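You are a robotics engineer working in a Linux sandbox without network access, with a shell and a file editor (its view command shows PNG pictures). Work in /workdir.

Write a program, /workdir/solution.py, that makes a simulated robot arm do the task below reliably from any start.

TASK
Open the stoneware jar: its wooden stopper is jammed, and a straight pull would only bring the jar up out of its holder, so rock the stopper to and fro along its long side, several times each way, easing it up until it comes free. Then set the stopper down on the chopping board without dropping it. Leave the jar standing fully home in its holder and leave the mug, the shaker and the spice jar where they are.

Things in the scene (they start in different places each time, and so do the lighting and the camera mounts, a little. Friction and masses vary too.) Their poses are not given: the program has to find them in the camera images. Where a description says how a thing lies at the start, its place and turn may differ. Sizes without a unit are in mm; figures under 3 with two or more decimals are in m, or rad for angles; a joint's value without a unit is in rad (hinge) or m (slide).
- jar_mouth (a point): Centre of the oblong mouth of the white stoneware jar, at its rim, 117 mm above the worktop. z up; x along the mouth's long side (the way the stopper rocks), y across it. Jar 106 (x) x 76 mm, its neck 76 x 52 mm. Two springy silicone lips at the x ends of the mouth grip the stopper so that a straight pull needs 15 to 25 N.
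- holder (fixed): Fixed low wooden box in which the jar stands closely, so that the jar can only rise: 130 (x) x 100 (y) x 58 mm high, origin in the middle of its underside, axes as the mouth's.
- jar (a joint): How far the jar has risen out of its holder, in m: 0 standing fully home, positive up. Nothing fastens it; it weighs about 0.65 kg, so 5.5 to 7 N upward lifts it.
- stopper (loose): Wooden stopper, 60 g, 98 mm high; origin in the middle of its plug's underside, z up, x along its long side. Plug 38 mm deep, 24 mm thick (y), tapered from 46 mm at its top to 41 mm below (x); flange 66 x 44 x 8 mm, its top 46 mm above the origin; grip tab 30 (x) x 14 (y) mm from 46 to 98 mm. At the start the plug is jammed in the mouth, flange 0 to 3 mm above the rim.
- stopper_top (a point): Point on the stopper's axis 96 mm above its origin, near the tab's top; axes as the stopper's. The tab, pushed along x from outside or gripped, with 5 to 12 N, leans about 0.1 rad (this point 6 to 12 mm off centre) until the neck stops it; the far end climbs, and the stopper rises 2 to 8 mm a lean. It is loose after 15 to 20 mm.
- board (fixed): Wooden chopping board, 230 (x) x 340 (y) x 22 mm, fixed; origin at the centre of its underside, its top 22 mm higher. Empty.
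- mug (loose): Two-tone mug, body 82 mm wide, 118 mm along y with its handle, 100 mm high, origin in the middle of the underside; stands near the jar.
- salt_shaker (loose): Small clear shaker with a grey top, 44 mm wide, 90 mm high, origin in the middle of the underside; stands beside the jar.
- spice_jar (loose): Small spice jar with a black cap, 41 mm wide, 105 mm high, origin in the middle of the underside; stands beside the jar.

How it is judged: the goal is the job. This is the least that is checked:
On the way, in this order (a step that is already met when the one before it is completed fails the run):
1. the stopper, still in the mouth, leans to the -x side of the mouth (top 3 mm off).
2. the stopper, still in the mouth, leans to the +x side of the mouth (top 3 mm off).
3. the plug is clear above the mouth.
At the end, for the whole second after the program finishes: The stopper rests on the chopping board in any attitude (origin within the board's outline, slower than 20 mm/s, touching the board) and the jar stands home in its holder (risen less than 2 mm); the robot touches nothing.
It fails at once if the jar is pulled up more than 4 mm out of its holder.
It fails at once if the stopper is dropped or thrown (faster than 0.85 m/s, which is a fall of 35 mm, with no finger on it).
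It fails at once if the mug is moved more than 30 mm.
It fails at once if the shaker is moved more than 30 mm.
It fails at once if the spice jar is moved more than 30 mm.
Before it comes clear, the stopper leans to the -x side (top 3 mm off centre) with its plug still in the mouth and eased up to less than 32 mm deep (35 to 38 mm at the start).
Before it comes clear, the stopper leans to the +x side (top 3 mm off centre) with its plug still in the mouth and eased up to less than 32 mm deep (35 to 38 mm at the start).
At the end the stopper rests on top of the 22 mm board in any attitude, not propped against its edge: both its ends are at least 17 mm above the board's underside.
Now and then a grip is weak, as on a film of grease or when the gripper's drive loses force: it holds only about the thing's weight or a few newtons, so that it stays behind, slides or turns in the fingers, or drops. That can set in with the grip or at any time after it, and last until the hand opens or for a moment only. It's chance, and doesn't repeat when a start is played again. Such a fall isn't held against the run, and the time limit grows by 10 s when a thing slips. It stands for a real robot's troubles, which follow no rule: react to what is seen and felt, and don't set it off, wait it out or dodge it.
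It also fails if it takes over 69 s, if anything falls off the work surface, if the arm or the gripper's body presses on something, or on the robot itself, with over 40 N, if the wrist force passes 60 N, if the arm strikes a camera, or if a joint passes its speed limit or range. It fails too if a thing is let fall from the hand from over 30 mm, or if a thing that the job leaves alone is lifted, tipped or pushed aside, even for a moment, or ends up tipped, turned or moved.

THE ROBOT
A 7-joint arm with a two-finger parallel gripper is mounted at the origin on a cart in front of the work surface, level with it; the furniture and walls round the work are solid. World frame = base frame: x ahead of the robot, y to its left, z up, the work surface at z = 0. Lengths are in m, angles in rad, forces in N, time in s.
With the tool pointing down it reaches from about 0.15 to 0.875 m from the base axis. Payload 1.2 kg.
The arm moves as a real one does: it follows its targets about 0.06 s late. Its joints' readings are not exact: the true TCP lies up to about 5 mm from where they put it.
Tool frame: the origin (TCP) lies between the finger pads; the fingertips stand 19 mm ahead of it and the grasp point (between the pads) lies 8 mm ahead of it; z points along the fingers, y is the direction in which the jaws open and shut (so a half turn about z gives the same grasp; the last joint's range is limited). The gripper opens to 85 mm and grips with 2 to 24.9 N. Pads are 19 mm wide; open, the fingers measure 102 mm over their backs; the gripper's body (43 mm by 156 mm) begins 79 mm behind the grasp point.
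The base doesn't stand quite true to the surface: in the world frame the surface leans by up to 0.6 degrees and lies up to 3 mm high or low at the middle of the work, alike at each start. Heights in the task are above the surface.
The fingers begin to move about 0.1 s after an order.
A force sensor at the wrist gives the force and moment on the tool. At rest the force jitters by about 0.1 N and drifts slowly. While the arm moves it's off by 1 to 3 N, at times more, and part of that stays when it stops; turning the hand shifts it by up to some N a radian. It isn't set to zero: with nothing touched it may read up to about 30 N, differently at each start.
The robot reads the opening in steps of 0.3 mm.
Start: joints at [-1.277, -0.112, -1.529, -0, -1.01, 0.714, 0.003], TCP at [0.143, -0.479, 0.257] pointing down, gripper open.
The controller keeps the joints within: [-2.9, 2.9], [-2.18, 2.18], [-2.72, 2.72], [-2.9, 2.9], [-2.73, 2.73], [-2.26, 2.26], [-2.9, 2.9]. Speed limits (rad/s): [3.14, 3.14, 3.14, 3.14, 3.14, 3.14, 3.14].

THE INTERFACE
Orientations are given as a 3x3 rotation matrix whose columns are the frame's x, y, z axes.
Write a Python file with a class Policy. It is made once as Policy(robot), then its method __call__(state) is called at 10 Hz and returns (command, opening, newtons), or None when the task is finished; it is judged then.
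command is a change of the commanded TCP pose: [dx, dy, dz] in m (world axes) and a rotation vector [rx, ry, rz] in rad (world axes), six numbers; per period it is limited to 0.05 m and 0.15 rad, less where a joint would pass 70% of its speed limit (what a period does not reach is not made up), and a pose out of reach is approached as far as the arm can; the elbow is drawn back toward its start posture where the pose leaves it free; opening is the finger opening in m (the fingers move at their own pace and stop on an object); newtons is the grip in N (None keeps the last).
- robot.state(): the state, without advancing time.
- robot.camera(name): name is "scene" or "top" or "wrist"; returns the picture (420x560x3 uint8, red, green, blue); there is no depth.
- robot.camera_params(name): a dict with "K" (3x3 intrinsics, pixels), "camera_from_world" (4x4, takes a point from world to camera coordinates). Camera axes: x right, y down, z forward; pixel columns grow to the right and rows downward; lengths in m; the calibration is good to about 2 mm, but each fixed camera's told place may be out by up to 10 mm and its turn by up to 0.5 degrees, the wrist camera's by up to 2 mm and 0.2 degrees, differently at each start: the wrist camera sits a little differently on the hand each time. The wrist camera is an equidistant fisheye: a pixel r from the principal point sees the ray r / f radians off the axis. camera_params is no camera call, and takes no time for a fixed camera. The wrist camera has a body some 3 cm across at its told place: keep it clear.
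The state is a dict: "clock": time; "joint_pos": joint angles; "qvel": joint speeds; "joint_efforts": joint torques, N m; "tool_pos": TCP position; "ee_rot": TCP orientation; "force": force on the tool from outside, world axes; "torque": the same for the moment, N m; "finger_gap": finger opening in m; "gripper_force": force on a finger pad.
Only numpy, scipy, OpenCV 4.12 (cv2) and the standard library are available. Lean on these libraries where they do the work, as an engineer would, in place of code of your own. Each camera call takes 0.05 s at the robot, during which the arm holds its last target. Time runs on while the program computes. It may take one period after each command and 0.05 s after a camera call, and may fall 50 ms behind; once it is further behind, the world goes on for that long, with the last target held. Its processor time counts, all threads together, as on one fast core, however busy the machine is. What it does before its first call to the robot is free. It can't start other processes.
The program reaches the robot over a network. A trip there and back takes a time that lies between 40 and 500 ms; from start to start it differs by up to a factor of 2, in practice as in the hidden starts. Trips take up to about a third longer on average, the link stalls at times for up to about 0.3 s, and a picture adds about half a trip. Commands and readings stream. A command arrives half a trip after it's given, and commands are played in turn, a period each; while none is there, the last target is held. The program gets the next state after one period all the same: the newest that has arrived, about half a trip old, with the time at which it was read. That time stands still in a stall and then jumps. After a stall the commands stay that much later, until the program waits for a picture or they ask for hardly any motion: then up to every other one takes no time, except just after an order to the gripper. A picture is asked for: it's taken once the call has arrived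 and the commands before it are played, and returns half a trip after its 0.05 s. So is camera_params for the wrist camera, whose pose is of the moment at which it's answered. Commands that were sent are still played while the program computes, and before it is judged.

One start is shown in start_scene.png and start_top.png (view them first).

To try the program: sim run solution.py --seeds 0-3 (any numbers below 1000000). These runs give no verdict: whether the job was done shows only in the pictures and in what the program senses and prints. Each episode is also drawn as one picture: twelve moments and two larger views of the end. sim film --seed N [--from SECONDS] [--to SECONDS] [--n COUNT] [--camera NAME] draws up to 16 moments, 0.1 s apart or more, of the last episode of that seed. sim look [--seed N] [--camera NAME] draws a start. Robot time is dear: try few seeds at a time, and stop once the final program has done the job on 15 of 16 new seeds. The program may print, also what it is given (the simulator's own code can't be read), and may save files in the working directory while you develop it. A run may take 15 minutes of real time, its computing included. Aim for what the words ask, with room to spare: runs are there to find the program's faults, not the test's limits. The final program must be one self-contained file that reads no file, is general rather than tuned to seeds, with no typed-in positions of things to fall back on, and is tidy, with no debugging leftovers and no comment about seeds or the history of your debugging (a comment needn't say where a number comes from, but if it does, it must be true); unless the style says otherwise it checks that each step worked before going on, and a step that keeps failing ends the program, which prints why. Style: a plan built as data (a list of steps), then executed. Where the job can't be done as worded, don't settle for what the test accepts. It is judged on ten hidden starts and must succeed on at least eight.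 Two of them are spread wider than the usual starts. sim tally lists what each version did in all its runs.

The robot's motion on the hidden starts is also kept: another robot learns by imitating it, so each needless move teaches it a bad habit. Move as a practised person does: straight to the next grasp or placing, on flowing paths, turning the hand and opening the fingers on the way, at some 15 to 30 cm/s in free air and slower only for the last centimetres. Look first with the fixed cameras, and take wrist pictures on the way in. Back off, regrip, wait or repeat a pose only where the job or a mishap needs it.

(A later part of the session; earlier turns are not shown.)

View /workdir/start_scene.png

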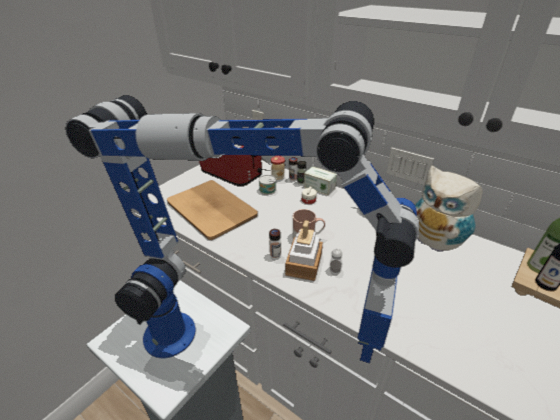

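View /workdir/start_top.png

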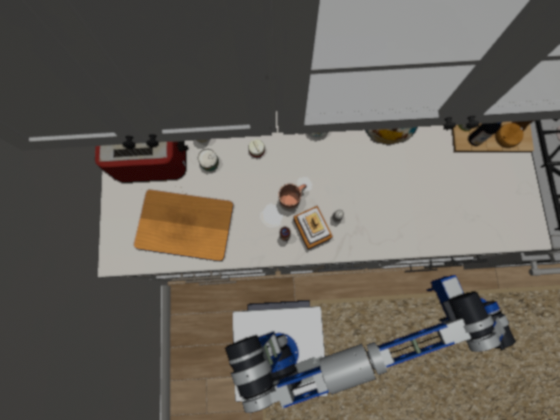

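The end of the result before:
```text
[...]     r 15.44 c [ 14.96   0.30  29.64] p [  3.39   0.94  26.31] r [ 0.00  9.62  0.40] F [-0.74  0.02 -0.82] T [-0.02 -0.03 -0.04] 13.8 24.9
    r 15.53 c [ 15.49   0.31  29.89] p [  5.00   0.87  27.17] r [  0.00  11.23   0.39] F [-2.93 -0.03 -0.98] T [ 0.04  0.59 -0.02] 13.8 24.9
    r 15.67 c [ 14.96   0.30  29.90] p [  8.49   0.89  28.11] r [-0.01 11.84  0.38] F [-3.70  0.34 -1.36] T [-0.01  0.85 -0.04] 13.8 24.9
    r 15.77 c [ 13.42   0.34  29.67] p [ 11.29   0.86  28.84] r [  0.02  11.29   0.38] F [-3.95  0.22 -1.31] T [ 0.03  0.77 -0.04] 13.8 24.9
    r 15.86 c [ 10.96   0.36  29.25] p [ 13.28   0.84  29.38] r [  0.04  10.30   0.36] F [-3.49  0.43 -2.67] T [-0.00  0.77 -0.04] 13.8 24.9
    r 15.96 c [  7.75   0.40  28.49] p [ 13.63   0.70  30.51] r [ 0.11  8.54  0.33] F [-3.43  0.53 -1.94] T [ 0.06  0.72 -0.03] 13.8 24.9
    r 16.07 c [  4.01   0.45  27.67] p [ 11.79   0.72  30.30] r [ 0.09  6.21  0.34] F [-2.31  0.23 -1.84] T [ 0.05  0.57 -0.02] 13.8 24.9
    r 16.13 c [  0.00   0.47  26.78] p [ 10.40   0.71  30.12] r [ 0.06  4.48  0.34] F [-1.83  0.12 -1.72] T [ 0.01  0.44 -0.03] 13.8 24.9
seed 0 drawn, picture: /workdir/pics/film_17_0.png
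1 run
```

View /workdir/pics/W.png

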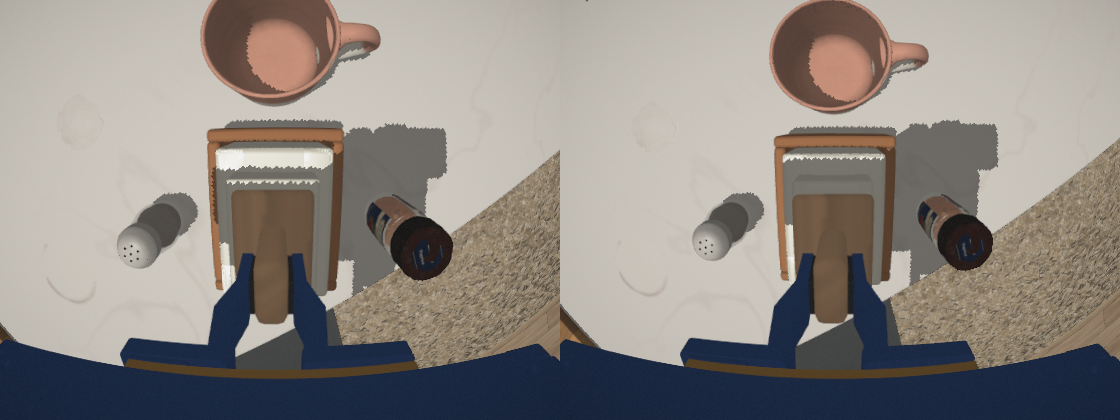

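```bash
cd /workdir; cat > solution.py <<'E'
"""Rock a jammed stopper out of its jar and set it down on the chopping board.

The job is the list of steps PLAN at the end of this file. A step that finds something
wrong raises a Setback, and RECOVERY names the steps that then replace the rest of the plan.
"""
from collections import Counter, namedtuple

import cv2
import numpy as np
from scipy.interpolate import BSpline
from scipy.optimize import least_squares
from scipy.spatial.transform import Rotation

cv2.setNumThreads(1)

# Sizes of things, m.
HOLDER = (0.130, 0.100, 0.058)
JAR = (0.106, 0.076)
BOARD = (0.230, 0.340, 0.022)
FLANGE = (0.066, 0.044)
TAB = (0.030, 0.014)
PLUG_DEPTH, FLANGE_TOP, TAB_TOP = 0.038, 0.046, 0.098   # above the stopper's origin
SEATED = 0.0805                 # height of the jammed stopper's origin above the worktop

# The robot.
PERIOD = 0.1
START_TARGET = (0.143, -0.479, 0.257)
UP = np.array([0.0, 0.0, 1.0])
GRIP_FORCE = 24.9
OPENING = 0.050
SPEED, TURN_SPEED, ACCELERATION = 0.28, 1.0, 0.6
# How far the hand gives under a force, m/N, in the axes (away from the base, sideways, up).
COMPLIANCE = 1e-3 * np.array([[1.7, 0.0, 0.6], [0.0, 1.5, 0.0], [0.6, 0.0, 0.75]])
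FARTHEST = 0.48                 # x at which the wrist stays well clear of the wall cupboards

# The work.
GRIP_HEIGHT = 0.083             # TCP above the stopper's origin
LOOK_HEIGHT = 0.230             # TCP above the worktop for a wrist picture
LEAN, LEAN_PERIODS = 0.10, 11   # one lean, from upright to upright
LEVER = 0.053                   # from the jar's lips to the TCP
PUSH, PUSH_MOST = 6.0, 14.0     # sideways on the tab, N
PULL, PULL_MOST = 2.0, 4.0      # upward, N: less than the jar weighs
YIELD = 1.2e-4                  # m per period for each newton of force error
LEANS_LEAST, LEANS_MOST = 6, 16
LOOSE = 0.020                   # rise after which the lips no longer hold the plug
TOUCH_SPEED, TOUCH_FORCE = 0.02, 3.0
TRIES = 4

Pose = namedtuple("Pose", "pos rot")


class Setback(Exception):
    """A step did not work; kind is a key of RECOVERY, or None if nothing can be done."""

    def __init__(self, kind, why):
        super().__init__(why)
        self.kind = kind


# ---------------------------------------------------------------- geometry

def turn(vector):
    return Rotation.from_rotvec(vector).as_matrix()


def turn_between(a, b):
    return Rotation.from_matrix(b @ a.T).as_rotvec()


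def heading(vector):
    return np.arctan2(vector[1], vector[0])


def compose(a, b):
    return Pose(a.pos + a.rot @ b.pos, a.rot @ b.rot)


def inverse(a):
    return Pose(-a.rot.T @ a.pos, a.rot.T)


def outward(yaw, place):
    """Of yaw and its half turn, the one that points away from the robot's base at place."""
    return (yaw - heading(place) + np.pi / 2) % np.pi - np.pi / 2 + heading(place)


def hand_over(rot):
    """Hand pointing down the z axis of rot, jaws along its y axis, camera on its +x side."""
    return rot @ np.diag([-1.0, 1.0, -1.0])


def block(foot, head, bottom, top):
    return np.array([[i * size[0] / 2, j * size[1] / 2, z]
                     for size, z in ((foot, bottom), (head, top)) for i in (-1, 1) for j in (-1, 1)])


STOPPER = [block((0.041, 0.024), (0.046, 0.024), 0.0, PLUG_DEPTH),
           block(FLANGE, FLANGE, PLUG_DEPTH, FLANGE_TOP),
           block(TAB, TAB, FLANGE_TOP, TAB_TOP)]
STOPPER_HEAD = STOPPER[1:]
# Standing, or lying on an edge of the flange and the end of the plug or of the tab.
RESTS = [turn(v) for v in ([0, 0, 0], [1.314, 0, 0], [1.852, 0, 0], [0, 1.253, 0], [0, 1.904, 0])]


def underside(pose):
    """Height of the stopper's lowest point."""
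    return pose.pos[2] + (np.vstack(STOPPER) @ pose.rot[2]).min()


# ---------------------------------------------------------------- vision

class View:
    """A calibrated picture. Its layer `wood` is a colour ratio that shadows hardly change."""

    def __init__(self, image, params, fisheye):
        self.image, self.fisheye = image, fisheye
        self.focal, self.centre = params["K"][0, 0], params["K"][:2, 2]
        self.from_world = Pose(params["camera_from_world"][:3, 3], params["camera_from_world"][:3, :3])
        colours = self.sample(image, WORKTOP[::4, ::4], 0.0).reshape(-1, 3)
        light = colours.min(axis=1)
        white = np.median(colours[light >= np.median(light[light > 0])], axis=0)
        self.rgb = image / white.astype(np.float32)
        red, blue = self.rgb[..., 0], self.rgb[..., 2]
        self.wood = (red - blue) / (red + blue + 0.1)

    def rays_to(self, points):
        """World points as (x/z, y/z) in the camera's frame."""
        local = points @ self.from_world.rot.T + self.from_world.pos
        return local[..., :2] / np.maximum(local[..., 2:], 1e-3)

    def rays_through(self, pixels):
        rays = (pixels - self.centre) / self.focal
        radius = np.linalg.norm(rays, axis=-1, keepdims=True) + 1e-9
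        return rays * np.tan(radius) / radius if self.fisheye else rays

    def project(self, points):
        rays = self.rays_to(points)
        radius = np.linalg.norm(rays, axis=-1, keepdims=True) + 1e-9
        return self.centre + self.focal * (rays * np.arctan(radius) / radius if self.fisheye else rays)

    def point_at(self, pixel, height):
        eye = inverse(self.from_world)
        ray = eye.rot @ np.append(self.rays_through(pixel), 1.0)
        return eye.pos + ray * (height - eye.pos[2]) / ray[2]

    def sample(self, layer, cells, height):
        """The layer as it lies on a level grid of cells."""
        pixels = self.project(np.dstack([cells, np.full(cells.shape[:2], height)]))
        return cv2.remap(layer, pixels.astype(np.float32), None, cv2.INTER_LINEAR)


CELL = 0.004
WORKTOP = np.moveaxis(np.mgrid[0.2:0.75:CELL, -0.65:0.75:CELL], 0, -1)
WOOD_EDGE = 0.13


def rectangle(size, margin, yaw, reach):
    x, y = np.mgrid[-reach:reach + 1, -reach:reach + 1] * CELL
    along, across = x * np.cos(yaw) + y * np.sin(yaw), y * np.cos(yaw) - x * np.sin(yaw)
    depth = np.minimum(size[0] / 2 - abs(along), size[1] / 2 - abs(across)) + margin
    return np.clip(depth / CELL + 0.5, 0, 1).astype(np.float32)


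def contrast(layer, size, yaw, surround, hole=None):
    """At each cell: the layer's mean over a rectangle, less its mean over a band round it."""
    reach = int((np.hypot(*size[:2]) / 2 + 1.5 * surround[1]) / CELL) + 1
    inside = rectangle(size, 0, yaw, reach) - (rectangle(hole, 0, yaw, reach) if hole else 0)
    band = rectangle(size, surround[1], yaw, reach) - rectangle(size, surround[0], yaw, reach)
    return np.maximum(cv2.filter2D(layer, -1, inside / inside.sum() - band / band.sum()), 0)


def best_match(score, cells, yaws, height, least):
    """The pose at which score(yaw) peaks, or None if the peak is too low."""
    scores = np.array([score(yaw) for yaw in yaws])
    k, i, j = np.unravel_index(scores.argmax(), scores.shape)
    if scores[k, i, j] < least:
        return None
    return Pose(np.append(cells[i, j], height), turn(UP * yaws[k]))


def find_board(top):
    wood = top.sample(np.clip(top.wood, 0, 0.35), WORKTOP, BOARD[2])
    return best_match(lambda yaw: contrast(wood, BOARD, yaw, (0, 0.02)),
                      WORKTOP, np.radians(np.arange(-90, 90, 6)), BOARD[2], 0.18)


def find_jar(top):
    """Rough pose of the jammed stopper: a wooden patch in white, within a wooden frame."""
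    wood = np.clip(top.wood, 0, 0.35)
    low, high = top.sample(wood, WORKTOP, HOLDER[2]), top.sample(wood, WORKTOP, SEATED + FLANGE_TOP)
    return best_match(lambda yaw: np.sqrt(contrast(low, HOLDER, yaw, (0.006, 0.018), JAR)
                                          * contrast(high, FLANGE, yaw, (0.002, 0.011))),
                      WORKTOP, np.radians(np.arange(-90, 90, 6)), SEATED, 0.10)


def zero_crossings(view, layer):
    """Rays through the places where the layer changes sign, except beside the dark fingers."""
    fingers = (view.rgb[..., 0] < 0.2) & (view.wood < 0.08)
    layer = np.where(cv2.dilate(fingers.astype(np.uint8), np.ones((5, 5))), np.nan, layer)
    pixels = []
    for a, b, step in ((layer[:, :-1], layer[:, 1:], (1, 0)), (layer[:-1], layer[1:], (0, 1))):
        i, j = np.nonzero(a * b < 0)
        pixels.append(np.c_[j, i] + np.outer(a[i, j] / (a[i, j] - b[i, j]), step))
    return view.rays_through(np.vstack(pixels))


def outline_distance(view, rays, pose, parts):
    """Signed distance of the rays, in pixels, from the outline of convex parts."""
    distances = []
    for part in parts:
        corners = view.rays_to(part @ pose.rot.T + pose.pos)
        corners = corners[cv2.convexHull(corners.astype(np.float32), returnPoints=False).ravel()]
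        sides = np.roll(corners, -1, axis=0) - corners
        normals = sides[:, ::-1] * (1, -1) / np.linalg.norm(sides, axis=1, keepdims=True)
        distances.append((rays @ normals.T - (normals * corners).sum(axis=1)).max(axis=1))
    return np.min(distances, axis=0) * view.focal


def fit_outline(view, edges, guess, parts, spread):
    """Refine a pose in x, y, z, yaw and lean, each about as free as spread says.

    Returns the pose and the number of edge points that lie on its outline."""
    def pose_of(change):
        x, y, z, yaw, lean = change * spread
        rot = turn(UP * yaw) @ guess.rot @ turn([0, lean, 0])
        return Pose(guess.pos + (x, y, z) + (guess.rot - rot) @ UP * FLANGE_TOP, rot)

    def misfit(change, rays):
        return np.append(outline_distance(view, rays, pose_of(change), parts), change)

    def within(gate):
        return edges[abs(outline_distance(view, edges, pose_of(change), parts)) < gate]

    change = np.zeros(5)
    for gate in (7.0, 2.5):
        change = least_squares(misfit, change, args=(within(gate),), loss="soft_l1",
                               f_scale=0.5, max_nfev=20).x
    return pose_of(change), len(within(1.0))


def find_in_mouth(view, seat, rises):
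    """Pose of the stopper near its seat, risen by about one of rises, or None."""
    cells = seat.pos[:2] + np.moveaxis(np.mgrid[-22:23, -22:23], 0, -1) * CELL
    yaws = heading(seat.rot[:, 0]) + np.radians(np.arange(-12, 13, 4))
    edges = zero_crossings(view, view.wood - WOOD_EDGE)
    fits = [(None, 130)]
    for height in seat.pos[2] + np.asarray(rises):
        wood = view.sample(np.clip(view.wood, 0, 0.22), cells, height + FLANGE_TOP)
        guess = best_match(lambda yaw: contrast(wood, FLANGE, yaw, (0, 0.008)), cells, yaws, height, 0.06)
        if guess:
            fits.append(fit_outline(view, edges, guess, STOPPER_HEAD, (0.01, 0.01, 0.01, 0.1, 0.05)))
    return max(fits, key=lambda fit: fit[1])[0]


def on_board(point, board, margin):
    return np.all(abs(board.rot.T @ (point - board.pos))[:2] < np.array(BOARD[:2]) / 2 - margin)


#FALLEN


# ---------------------------------------------------------------- the arm

class Arm:
    """Keeps the commanded pose and turns moves into one command for each period."""

    def __init__(self, robot, state):
        self.robot, self.state = robot, state
        self.fresh = True
        self.opening = state["finger_gap"]
        self.speed = 0.0
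        self.target = Pose(np.array(START_TARGET), hand_over(turn(UP * heading(-state["ee_rot"][:, 0]))))

    def update(self, state):
        self.fresh = state["clock"] > self.state["clock"]
        self.state = state

    @property
    def pose(self):
        return Pose(self.state["tool_pos"], self.state["ee_rot"])

    @property
    def empty(self):
        return self.state["finger_gap"] < TAB[1] / 2

    @property
    def firm(self):
        return self.state["gripper_force"] > GRIP_FORCE / 2 and not self.empty

    def look(self, camera):
        self.speed = 0.0
        view = View(self.robot.camera(camera), self.robot.camera_params(camera), camera == "wrist")
        self.update(self.robot.state())
        return view

    def command(self, target):
        change = np.append(target.pos - self.target.pos, turn_between(self.target.rot, target.rot))
        self.target, self.speed = target, np.linalg.norm(change[:3]) / PERIOD
        return change, self.opening, GRIP_FORCE

    def shift(self, by=0.0):
        return self.command(Pose(self.target.pos + by, self.target.rot))

    def move(self, points, rot=None, speed=SPEED, end_speed=0.0):
        """Sweep past the points, rounding the corners, to the last one, turning on the way."""
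        start = self.target
        swing = np.zeros(3) if rot is None else turn_between(start.rot, rot)
        degree = min(2, len(points))
        knots = np.r_[[0] * degree, np.linspace(0, 1, len(points) + 2 - degree), [1] * degree]
        along = np.linspace(0, 1, 200)
        curve = BSpline(knots, np.vstack([start.pos, *points]), degree)
        steps = np.linalg.norm(np.diff(curve(along), axis=0), axis=1) + 1e-9
        steps *= max(1.0, np.linalg.norm(swing) / TURN_SPEED * speed / steps.sum())
        gone = np.r_[0, np.cumsum(steps)]
        pace = np.sqrt(np.minimum(self.speed ** 2 + 2 * ACCELERATION * gone,
                                  end_speed ** 2 + 2 * ACCELERATION * (gone[-1] - gone))).clip(max=speed)
        times = np.r_[0, np.cumsum(2 * steps / (pace[1:] + pace[:-1]))]
        for time in np.linspace(0, times[-1], int(times[-1] / PERIOD) + 2)[1:]:
            share = np.interp(time, times, gone) / gone[-1]
            yield self.command(Pose(curve(np.interp(time, times, along)), turn(swing * share) @ start.rot))

    def close(self):
        """Shut the fingers. Returns the force reading from just before they touched."""
        self.opening = 0.0
        free = [self.state["force"]]
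        for _ in range(14):
            yield self.shift()
            if self.firm or self.empty:
                break
            if self.state["gripper_force"] < 0.2 and self.state["finger_gap"] > TAB[1] + 0.006:
                free.append(self.state["force"])
        return np.mean(free[-3:], axis=0)

    def open(self, opening):
        """Open the fingers until they are clear of what they held."""
        clear = min(self.state["finger_gap"] + 0.004, opening - 0.002)
        self.opening = opening
        for _ in range(20):
            yield self.shift()
            if self.state["finger_gap"] > clear:
                return
        raise Setback(None, "the fingers do not open")


# ---------------------------------------------------------------- the steps

class Job:
    """The steps, each a generator of commands, and what they have found out."""

    def __init__(self, arm):
        self.arm = arm
        self.board = None       # middle of the board's top
        self.seat = None        # the stopper as it was jammed at the start
        self.stopper = None     # the stopper as last seen
        self.in_hand = None     # the stopper in the tool frame
        self.tare = None        # force reading with nothing touched
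        self.leans = 0

    @property
    def worktop(self):
        return self.seat.pos[2] - SEATED

    def load(self):
        """Force on the hand in the jar's axes; pulling upward makes its z negative."""
        return self.seat.rot.T @ (self.arm.state["force"] - self.tare)

    def survey(self):
        """Find the jar and the board with the top camera."""
        top = self.arm.look("top")
        jar, self.board = find_jar(top), find_board(top)
        if not (jar and self.board):
            raise Setback("not surveyed", "the top camera does not show the " + ("board" if jar else "jar"))
        self.seat = Pose(jar.pos, turn(UP * outward(heading(jar.rot[:, 0]), jar.pos)))
        yield from ()

    def approach(self):
        """Come in over the stopper and measure it with the wrist camera."""
        arm = self.arm
        arm.opening = OPENING
        over = np.append(self.seat.pos[:2], LOOK_HEIGHT)
        bend = np.append((0.85 * over + 0.15 * arm.target.pos)[:2], arm.target.pos[2])
        yield from arm.move([bend, over], hand_over(self.seat.rot))
        seen = find_in_mouth(arm.look("wrist"), self.seat, [0.0])
        if not seen:
            raise Setback("not seen", "the wrist camera does not show the stopper in the jar")
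        upright = turn(UP * heading(seen.rot[:, 0]))
        self.seat = self.stopper = Pose(seen.pos + (seen.rot - upright) @ UP * FLANGE_TOP, upright)

    def grip(self):
        """Take the tab by its broad faces."""
        arm = self.arm
        self.in_hand = inverse(Pose(UP * GRIP_HEIGHT, hand_over(np.eye(3))))
        grasp = compose(self.stopper, inverse(self.in_hand))
        yield from arm.move([grasp.pos + UP * max(0.0, 0.7 * (arm.target.pos - grasp.pos)[2]), grasp.pos],
                            grasp.rot, speed=0.12)
        self.tare = yield from arm.close()
        if not arm.firm or abs(arm.state["finger_gap"] - TAB[1]) > 0.004:
            raise Setback("slipped", "the fingers have no firm hold of the tab")

    def rock(self):
        """Lean the stopper to and fro, following it up with a light pull, until it is loose."""
        arm, axes, start = self.arm, self.seat.rot, self.arm.target
        radial = turn(UP * heading(start.pos))
        give = radial @ COMPLIANCE @ radial.T @ axes[:, 0]
        pivot = start.pos + LEVER * start.rot[:, 2]
        askew = turn_between(start.rot, hand_over(axes))
        eased, push, side = np.zeros(3), PUSH, -1

        def risen():
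            return compose(arm.pose, self.in_hand).pos[2] - self.seat.pos[2]

        for count in range(LEANS_MOST):
            before, resisted = risen(), 0.0
            for phase in np.arange(1, LEAN_PERIODS + 1) / LEAN_PERIODS:
                if arm.fresh:
                    eased += np.clip(YIELD * (self.load() + UP * PULL) * (0, 1, 1), -0.001, 0.0006)
                sway = side * np.sin(np.pi * phase)
                lean = turn(axes[:, 1] * LEAN * sway + askew * min(1.0, count + phase))
                yield arm.command(Pose(pivot + lean @ (start.pos - pivot) + axes @ eased + give * push * sway,
                                       lean @ start.rot))
                resisted = max(resisted, -side * self.load()[0])
                if not arm.firm:
                    raise Setback("slipped", "the grip went weak while rocking")
                if np.linalg.norm(self.load()) > 2 * PUSH_MOST:
                    raise Setback("slipped", "the force rose too high while rocking")
            self.leans, side = self.leans + 1, -side
            if risen() - before < 0.002:
                push = min(push + 1.5, PUSH_MOST)
            if resisted < PUSH / 2 or (risen() > LOOSE + 0.001 and self.leans >= LEANS_LEAST):
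                self.check_hold(risen())
                if risen() > LOOSE and self.leans >= LEANS_LEAST:
                    return
        raise Setback("slipped", "rocking does not bring the stopper up")

    def check_hold(self, rise):
        """See whether the stopper has come along with the fingers."""
        seen = find_in_mouth(self.arm.look("wrist"), self.seat, [rise])
        if not seen:
            raise Setback("slipped", "the stopper is not where the fingers should hold it")
        self.in_hand = compose(inverse(self.arm.pose), seen)
        if np.linalg.norm(inverse(self.in_hand).pos - UP * GRIP_HEIGHT) > 0.010:
            raise Setback("slipped", "the tab has slid in the fingers")

    def draw(self):
        """Right the loose stopper and draw it out, gently at first in case the jar follows."""
        arm = self.arm
        upright = compose(self.seat, inverse(self.in_hand))
        along = self.seat.rot[:, 0]
        centred = arm.target.pos + along * (along @ (upright.pos - arm.target.pos))
        clear = np.append(centred[:2], upright.pos[2] + PLUG_DEPTH + 0.008)
        for goal, speed in ((centred + UP * 0.007, 0.014), (clear, 0.06)):
            for command in arm.move([goal], upright.rot, speed, speed):
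                yield command
                if self.load()[2] < -PULL_MOST:
                    yield arm.shift(-UP * 0.005)
                    raise Setback("stuck", "the lips still hold the plug")
                if not arm.firm:
                    raise Setback("slipped", "the grip went weak while drawing the stopper")

    def carry(self):
        """Swing the stopper over the things round the jar and down toward the board."""
        arm, start = self.arm, self.arm.target
        stopper = compose(start, self.in_hand)
        hang = start.pos[2] - underside(stopper)
        spot = self.board.pos[:2] - (np.clip(self.board.pos[0] - FARTHEST, 0.0, 0.05), 0.0)
        back = (start.pos[:2] - spot) / np.linalg.norm(start.pos[:2] - spot)
        high, low = self.worktop + hang + 0.155, self.worktop + hang + BOARD[2] + 0.012
        path = [np.append(start.pos[:2], high), np.append(spot + 0.07 * back, high),
                np.append(spot, low + 0.05), np.append(spot, low)]
        for command in arm.move(path, end_speed=TOUCH_SPEED):
            yield command
            if arm.empty:
                raise Setback("lost", "the stopper slipped out of the fingers")
            if arm.pose.pos[2] > low + 0.05:
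                self.tare = 0.5 * (self.tare + arm.state["force"])
            elif self.load()[2] > 2 * TOUCH_FORCE and on_board(arm.pose.pos, self.board, 0.03):
                return

    def set_down(self):
        """Lower the stopper until the board is felt, then take the pressure off."""
        arm = self.arm
        for _ in range(30):
            if arm.empty:
                raise Setback("lost", "the stopper slipped out of the fingers")
            if self.load()[2] > TOUCH_FORCE:
                yield arm.shift(UP * (arm.pose.pos[2] - arm.target.pos[2] - 0.001))
                return
            yield arm.shift(-UP * TOUCH_SPEED * PERIOD * arm.fresh)
        raise Setback(None, "the board is not felt under the stopper")

    def let_go(self):
        """Open the fingers and lift them clear."""
        arm = self.arm
        yield from arm.open(arm.state["finger_gap"] + 0.03)
        yield from arm.move([arm.target.pos + UP * 0.06])

#RECOVER


OPEN = [Job.grip, Job.rock, Job.draw]
DELIVER = [Job.carry, Job.set_down, Job.let_go]
PLAN = [Job.survey, Job.approach, *OPEN, *DELIVER]
RECOVERY = {
    "not surveyed": PLAN,
    "not seen": [Job.approach, *OPEN, *DELIVER],
    "stuck": [Job.rock, Job.draw, *DELIVER],
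}


def execute(job, plan):
    """Carry out the steps in turn, replacing the rest of them after a setback."""
    steps, setbacks = list(plan), Counter()
    while steps:
        step = steps.pop(0)
        try:
            yield from step(job)
        except Setback as setback:
            setbacks[setback.kind] += 1
            if setback.kind not in RECOVERY or setbacks[setback.kind] > TRIES:
                print(f"Giving up at {step.__name__}: {setback}.")
                return
            print(f"{step.__name__}: {setback}.")
            steps = list(RECOVERY[setback.kind])
    print("The stopper is on the board.")


class Policy:
    def __init__(self, robot):
        self.arm = Arm(robot, robot.state())
        self.commands = execute(Job(self.arm), PLAN)

    def __call__(self, state):
        self.arm.update(state)
        return next(self.commands, None)
E
cat > dev_tail.py <<'E'

# ---- dev wrapper
import pickle as _pk
np.set_printoptions(precision=1,suppress=True,linewidth=200,floatmode='fixed',sign=' ')
_LOG=[];_PICS=[];_J={}
_look=Arm.look
def _l(self,c):
    v=_look(self,c); _PICS.append((c,v.image,v.focal,v.centre,tuple(v.from_world),self.state,_J.get('step'))); return v
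Arm.look=_l
_fo=fit_outline
def fit_outline(*a):
    r=_fo(*a); print('  fit',r[0].pos*1e3,'yaw %.1f lean %.1f deg'%(np.degrees(heading(r[0].rot[:,0])),-np.degrees(r[0].rot[2,0])),r[1]); return r
def _wrap(f):
    def g(job):
        _J['job']=job;_J['step']=f.__name__;_J['n']=0
        yield from f(job)
    g.__name__=f.__name__; return g
for _L in {id(x):x for x in [PLAN,*RECOVERY.values()]}.values(): _L[:]=[_wrap(f) for f in _L]
_P=Policy
def _fault(c,st): return c
class Policy(_P):
    def __call__(s,st):
        c=_P.__call__(s,st); j=_J['job']; _J['n']+=1
        _LOG.append((_J['step'],st,tuple(s.arm.target),j.tare,j.leans))
        if c is None:
            k=int(_PICS[0][1].sum())%10000
            _pk.dump((_LOG,_PICS,tuple(j.seat),tuple(j.board)),open('/workdir/data/L%d.pkl'%k,'wb'))
            R=j.seat.rot; print('log',k,'seat',j.seat.pos*1e3,'board',j.board.pos*1e3,'hand in stopper',inverse(j.in_hand).pos*1e3)
            rk=[l for l in _LOG if l[0]=='rock']
            F=np.array([R.T@(l[1]['force']-l[3]) for l in rk]);X=np.array([R.T@(l[1]['tool_pos']-j.seat.pos-UP*GRIP_HEIGHT)*1e3 for l in rk]);n=np.array([l[4] for l in rk])
            U=np.unique(n);pk=lambda A,i:A[n==i][-5:][abs(A[n==i][-5:]).argmax()]
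            print(' rise',np.array([X[n==i][-1,2] for i in U]),'\n x   ',np.array([pk(X[:,0],i) for i in U]),'\n Fx  ',np.array([pk(F[:,0],i) for i in U]),'\n Fz- ',np.array([F[n==i][:,2].min() for i in U]))
            for nm in('draw','set_down','let_go'):
                print(' ',nm,'Fz',np.array([(l[1]['force']-l[3])[2] for l in _LOG if l[0]==nm]))
            return None
        return _fault(c,st)
E
cat solution.py dev_tail.py > dev.py; sim run dev.py --seeds 0-3
```

```text
seed 0: ran (12.22 s, 0.27 s of it while the program computed)
  peaks (forces smoothed over 0.04 s; joint_speed as a share of its limit): {'wrist_N': 8.26, 'joint_speed': 0.21}
  printed:
      fit [ 427.4 -255.4   77.8] yaw -32.9 lean 2.4 deg 291
      fit [ 448.2 -257.0  102.5] yaw -33.1 lean -2.6 deg 120
    Giving up at rock: the stopper is not where the fingers should hold it.
    log 2110 seat [ 429.1 -256.5   77.7] board [ 472.0  374.0   22.0] hand in stopper [  0.0   0.0  83.0]
     rise [  1.5   6.4   8.4  14.1  15.4  23.1  23.7] 
     x    [-5.5  3.0 -7.9  3.8 -9.0 15.7 13.8] 
     Fx   [ 8.2 -8.1  7.1 -7.5  6.4 -5.7 -2.5] 
     Fz-  [-1.5 -1.6 -3.1 -1.5 -2.6 -3.6 -1.2]
      draw Fz []
      set_down Fz []
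      let_go Fz []
seed 1: ran (18.46 s, 0.26 s of it while the program computed)
  peaks (forces smoothed over 0.04 s; joint_speed as a share of its limit): {'wrist_N': 9.67, 'joint_speed': 0.21}
  printed:
      fit [ 460.6 -203.1   78.0] yaw 31.3 lean 2.9 deg 280
      fit [ 461.0 -201.1  104.1] yaw 31.7 lean 6.3 deg 286
    The stopper is on the board.
    log 7491 seat [ 462.6 -201.9   77.9] board [ 504.0  346.0   22.0] hand in stopper [-3.7  0.2 79.8]
     rise [  1.3   6.7   9.4  14.6  17.0  21.9] 
     x    [-4.9  5.1 -6.3  6.7 -9.1 11.3] 
     Fx   [ 9.4 -9.4  7.4 -7.9  5.7 -5.0] 
     Fz-  [-0.3 -2.6 -2.8 -1.5 -2.1 -3.1]
      draw Fz [-2.0 -0.4 -1.1 -0.7 -0.8 -0.8 -1.4 -0.3 -1.2]
      set_down Fz [-0.4 -0.2 -1.1 -0.5 -0.1 -0.3 -0.4 -0.4  5.3]
      let_go Fz [ 9.4  9.5  7.1 -0.5  0.4  0.5  0.2 -0.4 -0.5 -0.4  0.2  0.9]
seed 2: ran (17.8 s, 0.28 s of it while the program computed)
  peaks (forces smoothed over 0.04 s; joint_speed as a share of its limit): {'wrist_N': 10.05, 'joint_speed': 0.2}
  printed:
      fit [ 445.9 -201.9   75.4] yaw -27.9 lean 2.6 deg 289
      fit [ 447.3 -201.6  101.0] yaw -27.8 lean 4.0 deg 294
    The stopper is on the board.
    log 4356 seat [ 447.7 -202.8   75.4] board [ 448.0  274.0   22.0] hand in stopper [-2.9  1.9 80.0]
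     rise [  1.4   6.2   8.1  13.4  14.9  20.9] 
     x    [-4.5  3.9 -6.8  2.2 -8.6  6.8] 
     Fx   [ 9.4 -7.8  7.1 -7.7  6.5 -6.6] 
     Fz-  [-2.5 -2.0 -4.4 -1.6 -3.3 -2.4]
      draw Fz [-3.5  0.1 -1.0 -1.2 -0.5 -1.0 -0.4 -1.2 -1.3]
      set_down Fz [-0.3 -0.4 -0.1  0.2  0.2  0.0  3.2]
      let_go Fz [ 9.0 11.0  9.5  0.3  0.7  1.0  0.1 -0.3 -0.1  0.6  1.7]
seed 3: ran (12.13 s, 0.27 s of it while the program computed)
  peaks (forces smoothed over 0.04 s; joint_speed as a share of its limit): {'wrist_N': 8.72, 'joint_speed': 0.22}
  printed:
      fit [ 439.9 -195.3   78.0] yaw 6.2 lean 3.1 deg 287
      fit [ 459.8 -182.8   89.4] yaw 2.8 lean -13.0 deg 129
    Giving up at rock: the stopper is not where the fingers should hold it.
    log 7724 seat [ 442.3 -195.1   78.0] board [ 448.0  346.0   22.0] hand in stopper [  0.0   0.0  83.0]
     rise [  1.6   6.4   8.8  13.8  15.8  21.8  22.2] 
     x    [-5.3  4.0 -5.7  5.9 -7.8 15.0 12.2] 
     Fx   [ 8.4 -8.2  8.1 -7.6  6.4 -5.2 -3.4] 
     Fz-  [-1.2 -2.7 -2.4 -3.1 -2.5 -4.4 -0.8]
      draw Fz []
      set_down Fz []
      let_go Fz []
seed 0 drawn, picture: /workdir/pics/film_21_0.png
seed 1 drawn, picture: /workdir/pics/film_21_1.png
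seed 2 drawn, picture: /workdir/pics/film_21_2.png
seed 3 drawn, picture: /workdir/pics/film_21_3.png
4 run
```

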